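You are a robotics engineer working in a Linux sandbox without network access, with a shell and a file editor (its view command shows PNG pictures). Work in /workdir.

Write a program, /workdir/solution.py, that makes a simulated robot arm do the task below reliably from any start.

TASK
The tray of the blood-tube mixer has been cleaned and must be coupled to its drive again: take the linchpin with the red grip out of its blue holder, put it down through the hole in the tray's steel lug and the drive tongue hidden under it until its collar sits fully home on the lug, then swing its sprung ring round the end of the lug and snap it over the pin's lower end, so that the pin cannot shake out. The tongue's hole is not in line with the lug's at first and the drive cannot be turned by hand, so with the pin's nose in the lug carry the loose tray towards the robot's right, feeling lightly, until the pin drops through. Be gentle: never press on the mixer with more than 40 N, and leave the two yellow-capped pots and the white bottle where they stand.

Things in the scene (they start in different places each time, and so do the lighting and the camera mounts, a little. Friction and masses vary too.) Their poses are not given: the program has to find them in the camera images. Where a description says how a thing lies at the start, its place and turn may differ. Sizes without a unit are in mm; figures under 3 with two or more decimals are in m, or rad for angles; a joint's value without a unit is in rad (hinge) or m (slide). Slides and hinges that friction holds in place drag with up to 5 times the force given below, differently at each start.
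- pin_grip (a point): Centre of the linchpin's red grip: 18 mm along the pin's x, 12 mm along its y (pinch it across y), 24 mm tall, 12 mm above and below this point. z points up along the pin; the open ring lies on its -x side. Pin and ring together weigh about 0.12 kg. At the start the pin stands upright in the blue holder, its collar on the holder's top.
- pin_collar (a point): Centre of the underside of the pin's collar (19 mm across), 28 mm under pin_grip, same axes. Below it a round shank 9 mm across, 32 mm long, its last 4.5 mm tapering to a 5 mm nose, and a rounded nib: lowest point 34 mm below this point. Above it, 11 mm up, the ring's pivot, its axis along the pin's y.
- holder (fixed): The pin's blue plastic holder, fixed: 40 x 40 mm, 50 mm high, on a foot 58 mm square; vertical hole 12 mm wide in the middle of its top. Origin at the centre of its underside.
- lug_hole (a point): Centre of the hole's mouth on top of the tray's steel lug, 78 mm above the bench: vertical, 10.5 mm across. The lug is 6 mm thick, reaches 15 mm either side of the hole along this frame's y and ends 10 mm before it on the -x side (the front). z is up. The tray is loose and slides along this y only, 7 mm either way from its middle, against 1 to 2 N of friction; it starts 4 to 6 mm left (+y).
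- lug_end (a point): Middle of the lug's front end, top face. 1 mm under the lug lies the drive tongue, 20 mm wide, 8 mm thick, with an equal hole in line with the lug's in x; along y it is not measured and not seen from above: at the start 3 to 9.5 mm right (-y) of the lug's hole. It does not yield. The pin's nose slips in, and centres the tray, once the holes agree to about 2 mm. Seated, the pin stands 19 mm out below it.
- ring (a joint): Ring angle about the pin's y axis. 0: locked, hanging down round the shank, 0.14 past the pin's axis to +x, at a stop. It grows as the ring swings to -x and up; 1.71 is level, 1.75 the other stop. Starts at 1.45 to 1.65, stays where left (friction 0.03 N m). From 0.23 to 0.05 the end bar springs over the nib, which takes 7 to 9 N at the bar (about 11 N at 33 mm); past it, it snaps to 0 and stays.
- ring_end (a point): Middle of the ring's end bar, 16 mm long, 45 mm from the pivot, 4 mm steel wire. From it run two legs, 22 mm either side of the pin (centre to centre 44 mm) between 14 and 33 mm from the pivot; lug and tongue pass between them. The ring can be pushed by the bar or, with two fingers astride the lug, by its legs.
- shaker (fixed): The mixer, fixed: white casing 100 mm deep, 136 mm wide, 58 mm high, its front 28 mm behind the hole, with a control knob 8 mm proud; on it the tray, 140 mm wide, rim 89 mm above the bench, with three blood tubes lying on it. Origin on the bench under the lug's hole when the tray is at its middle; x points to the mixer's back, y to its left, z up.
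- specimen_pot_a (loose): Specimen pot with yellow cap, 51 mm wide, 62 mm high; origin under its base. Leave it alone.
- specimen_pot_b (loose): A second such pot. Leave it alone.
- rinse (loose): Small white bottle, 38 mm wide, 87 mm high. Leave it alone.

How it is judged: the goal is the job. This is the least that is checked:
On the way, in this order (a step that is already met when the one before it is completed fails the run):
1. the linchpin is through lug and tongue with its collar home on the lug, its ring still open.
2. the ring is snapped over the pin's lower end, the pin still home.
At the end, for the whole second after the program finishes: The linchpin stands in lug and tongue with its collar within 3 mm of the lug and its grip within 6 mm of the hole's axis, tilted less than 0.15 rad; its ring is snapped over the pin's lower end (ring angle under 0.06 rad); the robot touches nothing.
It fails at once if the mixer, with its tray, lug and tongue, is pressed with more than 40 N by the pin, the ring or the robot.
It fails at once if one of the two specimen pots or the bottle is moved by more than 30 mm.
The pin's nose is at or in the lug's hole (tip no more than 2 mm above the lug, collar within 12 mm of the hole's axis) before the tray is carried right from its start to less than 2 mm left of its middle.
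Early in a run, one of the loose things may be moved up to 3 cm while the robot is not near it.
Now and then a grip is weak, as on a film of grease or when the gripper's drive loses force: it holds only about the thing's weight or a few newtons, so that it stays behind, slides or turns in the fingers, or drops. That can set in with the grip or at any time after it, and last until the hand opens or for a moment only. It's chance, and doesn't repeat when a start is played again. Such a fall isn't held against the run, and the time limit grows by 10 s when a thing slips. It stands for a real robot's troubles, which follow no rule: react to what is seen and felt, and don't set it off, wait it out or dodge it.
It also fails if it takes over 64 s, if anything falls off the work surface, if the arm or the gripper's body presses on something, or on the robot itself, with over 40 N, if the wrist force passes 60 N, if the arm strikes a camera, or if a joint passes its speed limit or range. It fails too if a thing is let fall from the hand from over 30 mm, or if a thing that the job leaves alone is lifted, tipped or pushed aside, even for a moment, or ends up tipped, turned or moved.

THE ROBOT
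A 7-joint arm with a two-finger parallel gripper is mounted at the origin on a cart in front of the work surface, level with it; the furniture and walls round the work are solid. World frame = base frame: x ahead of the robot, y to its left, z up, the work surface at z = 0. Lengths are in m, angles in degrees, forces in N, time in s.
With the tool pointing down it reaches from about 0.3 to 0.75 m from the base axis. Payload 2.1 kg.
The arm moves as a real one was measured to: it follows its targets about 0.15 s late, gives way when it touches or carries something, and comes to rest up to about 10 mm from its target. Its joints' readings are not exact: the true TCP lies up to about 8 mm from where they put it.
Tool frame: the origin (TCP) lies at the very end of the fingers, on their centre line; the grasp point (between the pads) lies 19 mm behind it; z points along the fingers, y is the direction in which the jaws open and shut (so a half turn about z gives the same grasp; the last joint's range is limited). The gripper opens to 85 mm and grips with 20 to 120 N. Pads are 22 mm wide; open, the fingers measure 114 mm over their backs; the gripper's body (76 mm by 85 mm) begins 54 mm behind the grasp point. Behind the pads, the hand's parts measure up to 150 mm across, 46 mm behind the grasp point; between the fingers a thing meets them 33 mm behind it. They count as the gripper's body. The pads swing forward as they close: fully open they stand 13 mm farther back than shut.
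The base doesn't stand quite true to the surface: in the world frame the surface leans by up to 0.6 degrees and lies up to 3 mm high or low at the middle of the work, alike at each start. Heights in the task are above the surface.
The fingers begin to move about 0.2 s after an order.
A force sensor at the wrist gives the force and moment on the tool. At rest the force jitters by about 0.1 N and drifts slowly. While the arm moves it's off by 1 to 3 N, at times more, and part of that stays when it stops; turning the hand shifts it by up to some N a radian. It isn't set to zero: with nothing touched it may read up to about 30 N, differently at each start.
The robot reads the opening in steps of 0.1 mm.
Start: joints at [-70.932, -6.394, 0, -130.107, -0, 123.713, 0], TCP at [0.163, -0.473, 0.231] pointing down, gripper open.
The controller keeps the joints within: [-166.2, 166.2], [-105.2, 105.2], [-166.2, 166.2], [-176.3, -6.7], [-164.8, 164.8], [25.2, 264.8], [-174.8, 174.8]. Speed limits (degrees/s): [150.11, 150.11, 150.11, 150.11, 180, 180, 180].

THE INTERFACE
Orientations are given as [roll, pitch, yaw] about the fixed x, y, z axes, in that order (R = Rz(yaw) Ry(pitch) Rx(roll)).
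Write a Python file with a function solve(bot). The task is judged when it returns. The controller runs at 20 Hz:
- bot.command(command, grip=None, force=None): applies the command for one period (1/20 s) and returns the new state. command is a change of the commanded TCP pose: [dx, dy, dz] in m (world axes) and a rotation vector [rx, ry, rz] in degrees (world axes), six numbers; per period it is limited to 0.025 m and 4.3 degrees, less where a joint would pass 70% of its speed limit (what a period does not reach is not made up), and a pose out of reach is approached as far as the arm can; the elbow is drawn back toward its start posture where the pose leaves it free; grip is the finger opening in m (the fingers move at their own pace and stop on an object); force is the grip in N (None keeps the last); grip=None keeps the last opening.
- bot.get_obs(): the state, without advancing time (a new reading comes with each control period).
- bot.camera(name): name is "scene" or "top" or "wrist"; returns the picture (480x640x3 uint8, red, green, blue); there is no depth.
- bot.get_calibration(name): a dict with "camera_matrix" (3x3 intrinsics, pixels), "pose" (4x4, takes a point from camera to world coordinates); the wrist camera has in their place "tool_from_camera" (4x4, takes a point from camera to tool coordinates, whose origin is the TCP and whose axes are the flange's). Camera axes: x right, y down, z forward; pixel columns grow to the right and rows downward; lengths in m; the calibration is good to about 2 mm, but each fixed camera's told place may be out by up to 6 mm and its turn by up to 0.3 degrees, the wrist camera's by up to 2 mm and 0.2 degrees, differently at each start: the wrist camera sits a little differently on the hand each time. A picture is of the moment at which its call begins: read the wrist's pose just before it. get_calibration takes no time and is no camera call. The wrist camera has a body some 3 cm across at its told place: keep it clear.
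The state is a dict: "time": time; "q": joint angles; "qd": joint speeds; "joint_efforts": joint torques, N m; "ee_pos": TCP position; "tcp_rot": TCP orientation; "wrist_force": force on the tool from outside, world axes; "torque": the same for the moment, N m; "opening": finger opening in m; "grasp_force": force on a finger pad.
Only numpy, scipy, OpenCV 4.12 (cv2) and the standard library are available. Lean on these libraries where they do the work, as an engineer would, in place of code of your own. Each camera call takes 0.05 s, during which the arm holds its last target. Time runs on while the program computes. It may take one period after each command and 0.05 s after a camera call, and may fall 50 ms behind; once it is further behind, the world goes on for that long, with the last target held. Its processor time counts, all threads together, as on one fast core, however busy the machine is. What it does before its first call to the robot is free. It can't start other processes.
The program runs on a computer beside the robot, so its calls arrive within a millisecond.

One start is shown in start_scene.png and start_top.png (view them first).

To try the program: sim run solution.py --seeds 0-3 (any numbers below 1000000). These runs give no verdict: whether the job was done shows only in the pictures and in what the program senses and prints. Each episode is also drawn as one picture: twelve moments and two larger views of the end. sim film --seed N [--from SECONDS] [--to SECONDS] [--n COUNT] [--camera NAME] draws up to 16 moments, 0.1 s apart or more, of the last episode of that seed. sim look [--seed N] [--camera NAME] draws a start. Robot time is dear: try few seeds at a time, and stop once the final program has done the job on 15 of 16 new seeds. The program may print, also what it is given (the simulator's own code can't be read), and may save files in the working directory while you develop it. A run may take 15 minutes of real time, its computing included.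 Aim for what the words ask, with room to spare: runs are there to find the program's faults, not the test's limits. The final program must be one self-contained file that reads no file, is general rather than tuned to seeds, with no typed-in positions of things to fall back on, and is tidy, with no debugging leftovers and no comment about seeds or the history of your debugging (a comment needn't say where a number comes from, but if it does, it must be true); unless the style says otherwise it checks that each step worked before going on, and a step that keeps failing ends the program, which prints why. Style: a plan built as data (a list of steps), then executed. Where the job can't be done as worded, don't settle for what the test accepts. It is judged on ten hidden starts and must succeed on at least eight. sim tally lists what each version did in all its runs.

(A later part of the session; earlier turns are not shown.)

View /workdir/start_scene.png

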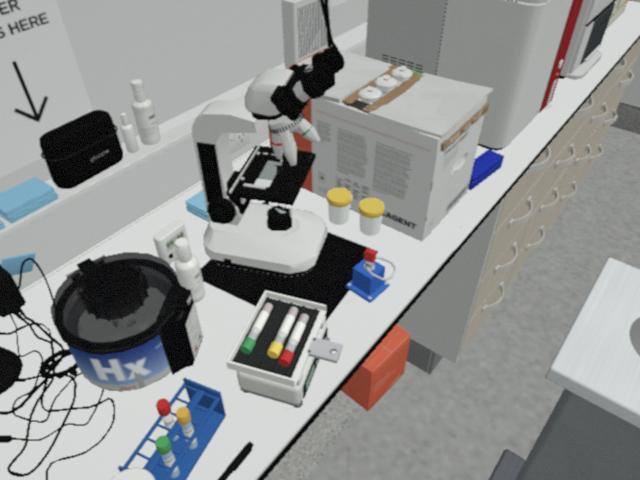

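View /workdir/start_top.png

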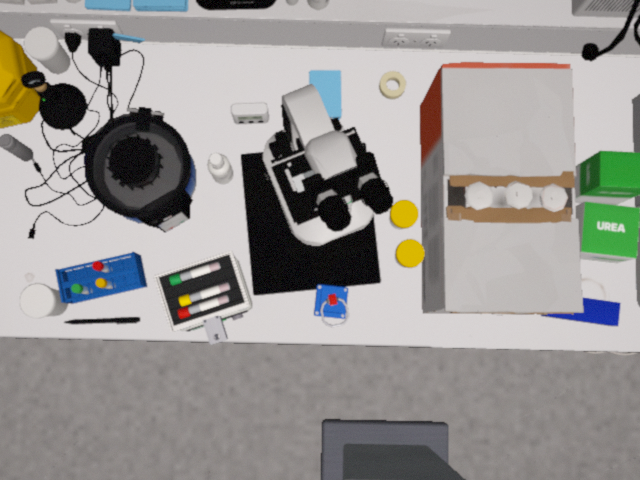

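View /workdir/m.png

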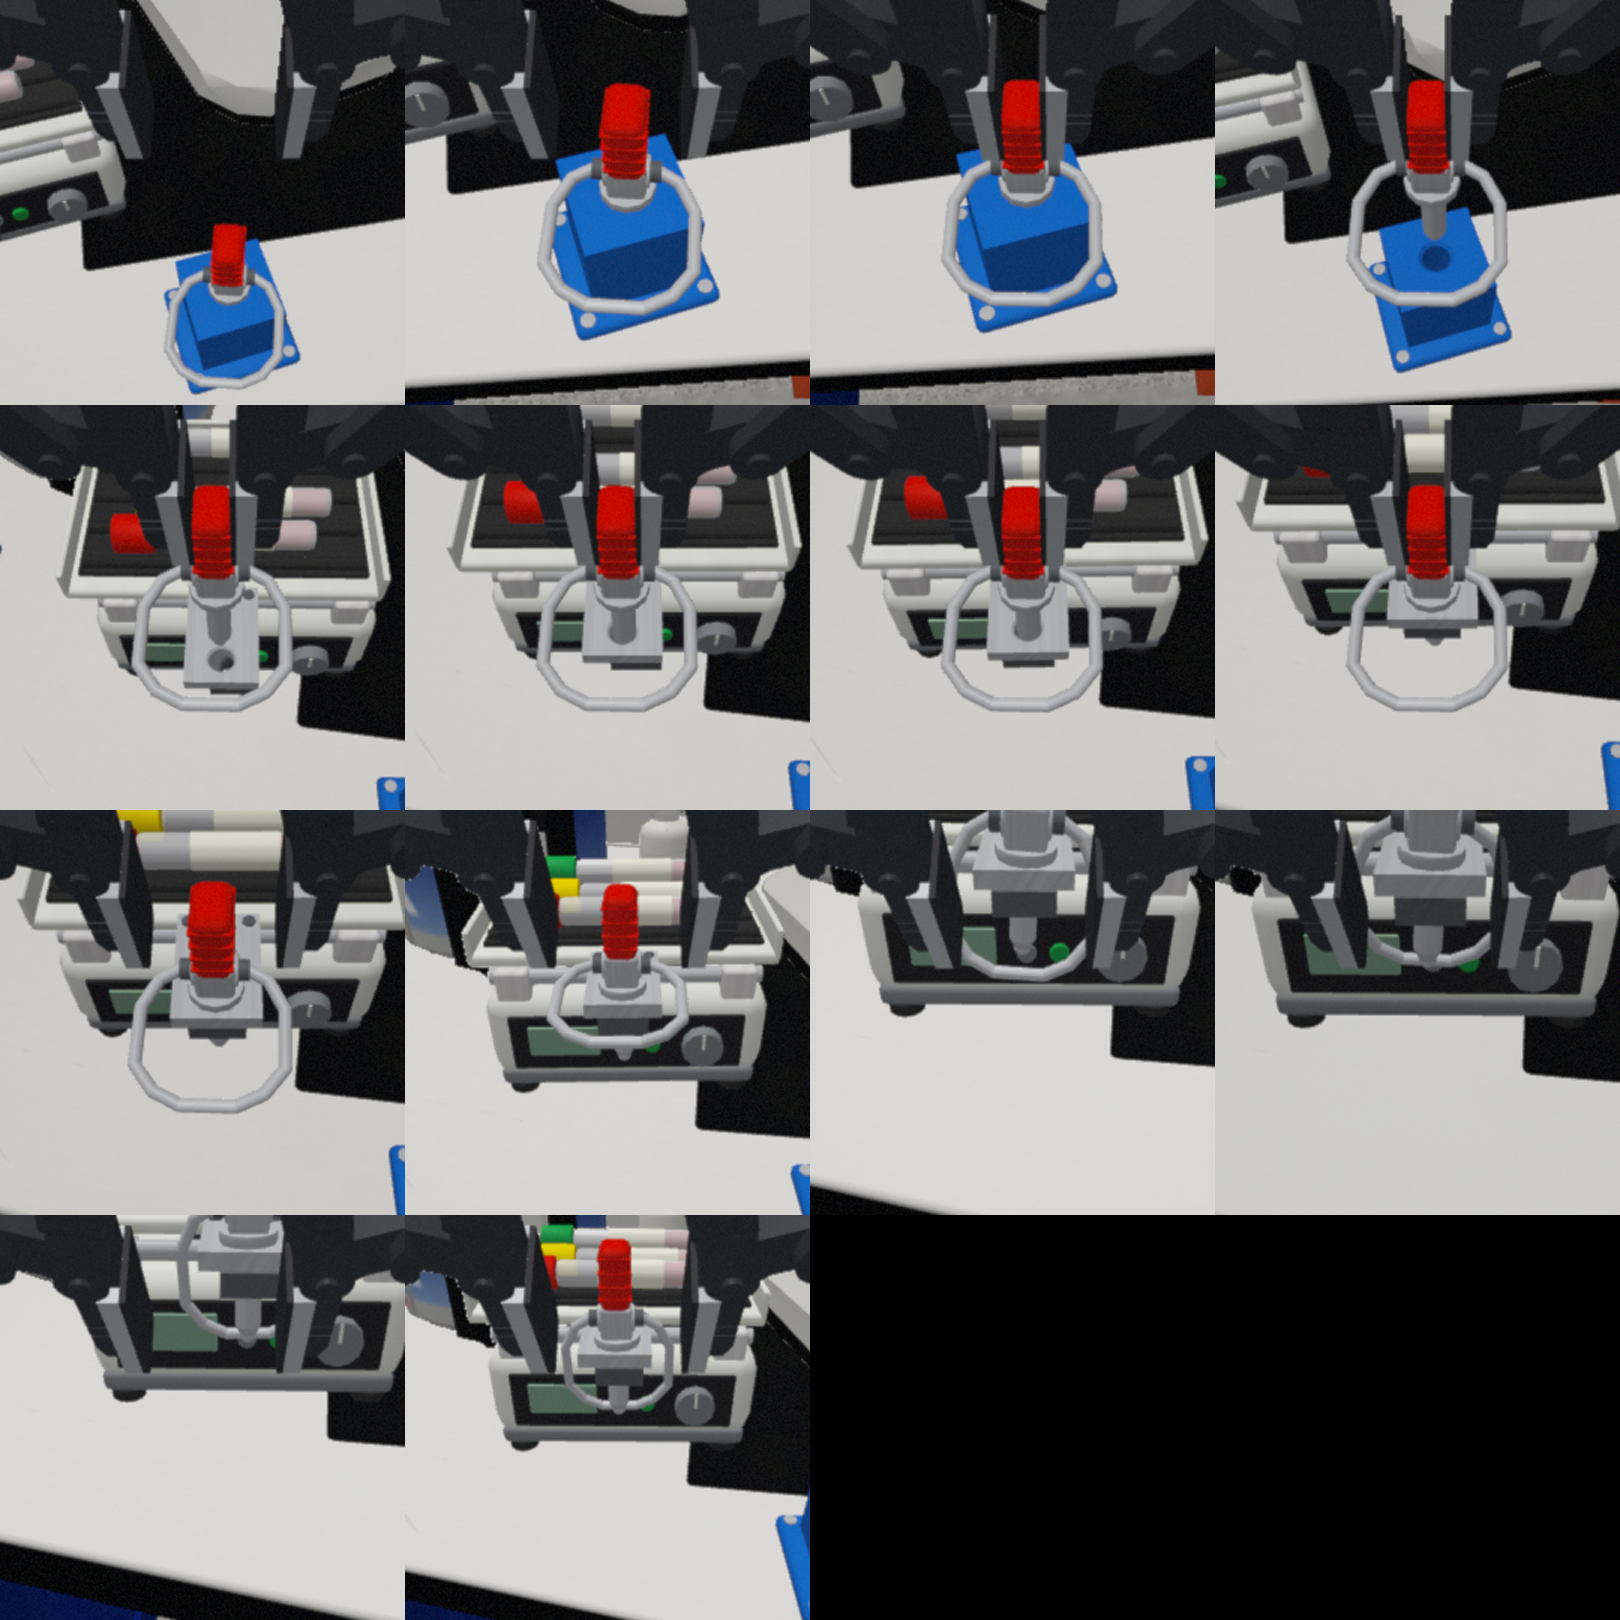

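```bash
cd /workdir; cat > p3.py <<'E'
import numpy as np, cv2, pickle
from collections import deque
from scipy.spatial.transform import Rotation as Rot
np.set_printoptions(precision=1,suppress=True,linewidth=200)
def hand(yaw,tilt): return Rot.from_euler('xyz',[180,-tilt,yaw],degrees=True)
class A:
    def __init__(s,bot):
        s.bot=bot; s.o=bot.get_obs(); s.cp=s.pos.copy(); s.cR=s.rot; s.p=s.cp.copy(); s.R=s.cR; s.log=[]
        s.trim=np.zeros(3); s.rt=np.zeros(3); s.h=deque([(s.p,s.R)]*5,5); s.tag='';s.kp=0;s.ki=.1
    pos=property(lambda s:s.o['ee_pos'])
    rot=property(lambda s:Rot.from_euler('xyz',s.o['tcp_rot'],degrees=True))
    def step(s,p,R,**k):
        e=np.clip(s.h[1][0]-s.pos,-.005,.005); er=np.clip((s.h[1][1]*s.rot.inv()).as_rotvec(),-.02,.02)
        v=np.linalg.norm(p-s.h[0][0])/.25
        if v<.03: s.trim+=s.ki*np.clip(e,-.003,.003); s.rt+=.08*er
        else: s.trim*=.9; s.rt*=.9
        cp=p+s.trim+s.kp*e; cR=Rot.from_rotvec(s.rt)*R
        s.o=s.bot.command(np.r_[cp-s.cp,(cR*s.cR.inv()).as_rotvec(degrees=True)],**k); s.p=p.copy(); s.R=R; s.cp=cp; s.cR=cR
        s.h.append((s.p,R))
        s.log.append((s.tag,s.o,s.p,s.cp))
    def move(s,p,R,T):
        p0,R0=s.p,s.R; n=int(T*20); w=(R*R0.inv()).as_rotvec()
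        for i in range(1,n+1):
            u=i/n;u=u**3*(10-15*u+6*u*u); s.step(p0+(p-p0)*u,Rot.from_rotvec(w*u)*R0)
    def wait(s,T,**k):
        for i in range(int(T*20)): s.step(s.p,s.R,**k)
def solve(bot):
    a=A(bot); Z=np.array([0,0,1.])
    H=hand(-4,12); L=hand(20,12)
    p=np.array([.44,.25,.19]); q=np.array([.45,.38,.16])
    a.move(np.array([.40,-.1,.28]),hand(-20,5),1.8)
    a.move(p,H,1.8); a.wait(1)
    for a.kp,a.ki in [(0,.15),(.6,.2),(.6,.35),(1.2,.3),(1.2,.5),(2,.4)]:
        print('gains',a.kp,a.ki)
        a.move(q,L,1.3); n=len(a.log); a.wait(1.5)
        print(' settle',np.array([np.linalg.norm(l[1]['ee_pos']-l[2])*1000 for l in a.log[n::2]]))
        n=len(a.log)
        for i in range(40): a.step(a.p-Z*.0006,L)
        print(' lat',np.array([np.linalg.norm((l[1]['ee_pos']-l[2])[:2])*1000 for l in a.log[n::2]]))
        print(' z',np.array([((l[1]['ee_pos']-l[2])[2])*1000 for l in a.log[n::2]]))
        a.move(p,H,1.3); n=len(a.log); a.wait(1.5)
        print(' settle',np.array([np.linalg.norm(l[1]['ee_pos']-l[2])*1000 for l in a.log[n::2]]))
E
sim run p3.py --seeds 0
```

```text
seed 0: ran (51.5 s)
  peaks (forces smoothed over 0.04 s; joint_speed as a share of its limit): {'wrist_N': 5.51, 'joint_speed': 0.3}
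  printed:
    gains 0 0.15
     settle [7.2 5.8 4.8 4.  3.4 2.6 1.6 0.8 0.7 1.1 1.2 1.5 1.6 1.8 2. ]
     lat [1.9 2.  1.9 1.6 1.2 0.5 0.2 0.5 0.5 0.3 0.1 0.2 0.2 0.1 0.2 0.1 0.1 0.1 0.1 0.1]
     z [-0.3  0.9  2.   3.   3.7  3.7  3.1  2.4  1.8  1.6  1.6  1.7  1.8  1.9  1.9  1.9  1.9  1.8  1.8  1.8]
     settle [7.8 6.8 6.3 5.5 4.2 2.7 1.5 0.9 0.9 1.  1.  1.  1.  1.  1. ]
    gains 0.6 0.2
     settle [6.7 5.5 4.4 3.6 2.8 1.7 1.1 0.8 0.6 0.7 0.5 0.6 0.7 0.6 0.8]
     lat [0.8 0.8 0.8 0.2 0.7 1.  0.6 0.6 0.3 0.4 0.4 0.2 0.6 0.5 0.3 0.5 0.1 0.8 0.7 0.1]
     z [0.4 1.6 2.7 3.3 2.9 2.  1.4 1.4 1.9 2.5 2.5 1.9 1.3 1.4 1.9 2.4 2.2 1.7 1.4 1.5]
     settle [5.1 3.8 3.3 2.9 2.1 1.3 0.9 0.4 0.9 0.9 1.  1.  0.7 1.  0.8]
    gains 0.6 0.35
     settle [6.7 5.2 3.7 2.2 1.  1.3 2.  1.7 1.9 2.1 2.  2.  2.3 1.9 2. ]
     lat [2.  0.5 2.4 3.  1.9 3.2 2.8 2.  4.2 2.6 2.  4.5 2.8 2.9 4.7 2.8 3.  4.1 1.9 1.8]
     z [ 1.1  2.1  2.2  2.4  3.5  4.8  5.   3.1  0.3 -1.4 -0.4  2.   3.6  4.5  3.5  1.1 -0.4 -0.   1.9  3.7]
     settle [4.9 3.4 2.2 0.9 0.7 1.8 1.8 1.6 2.3 2.  1.8 2.7 1.8 2.5 3.5]
    gains 1.2 0.3
     settle [ 8.3  7.4  4.4  9.9  2.1 10.9  7.9  7.5 11.5  2.6 12.9  5.9 10.2 11.3  4.6]
     lat [ 8.8  1.   8.9  6.   6.6 10.7  1.   7.2  1.2 10.2  9.8  1.3  7.2  0.6  9.1  6.5  4.9  8.1  2.6  9.9]
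     z [-9.7 -1.  10.   8.3 -2.8 -6.1  4.5 13.5  8.5 -1.9 -3.1  6.2 12.5  4.9 -4.4 -3.2  7.6 12.   2.5 -5.9]
     settle [ 4.6  6.9  4.9  9.   4.7  5.5  8.3  3.3 10.3  4.2  9.  10.1  3.6 11.9  2.2]
    gains 1.2 0.5
     settle [ 3.4  9.4  7.8  7.  14.2  1.7 13.6  9.8  8.6 15.6  1.9 14.4  9.7  9.4 15.7]
     lat [ 1.5  9.2  6.   6.6 10.4  1.5 11.9  7.8  4.7  8.1  3.5 12.5  6.7  6.2  9.7  2.3 11.2  5.6  7.5 10.1]
     z [-0.4 -9.7 -5.4  7.9 13.   2.5 -7.  -2.3 10.9 14.8  3.2 -6.1 -2.3  9.6 12.8  1.3 -7.7 -2.8  9.8 12.6]
     settle [ 7.   2.9  6.7 10.4  5.6 11.4  6.8  9.9 13.2  3.5 12.7  8.9  8.5 15.2  1.3]
    gains 2 0.4
     settle [10.2 18.3  4.8 25.3 11.  14.1 15.2 13.2 25.7  1.8 19.2  8.  19.9 22.4  2.8]
     lat [11.1  2.2 18.9 11.4  7.2  9.5 10.1 20.8  5.4  9.7  6.2 13.4 16.8  4.6 14.6  2.8 15.1 10.8 10.1 13.9]
     z [ 11.    0.1 -17.   -9.4  10.5  15.2  -3.  -15.   -2.3  13.5  11.5  -6.6 -11.5   5.4  17.7   6.5 -10.   -8.2  10.   15.9]
     settle [ 8.3 14.2 27.3 12.7 12.8  7.5 18.8 24.7  5.6 15.9  5.5 22.5 20.2  7.4 18.1]
seed 0 drawn, picture: /workdir/pics/film_4_0.png
1 run
```

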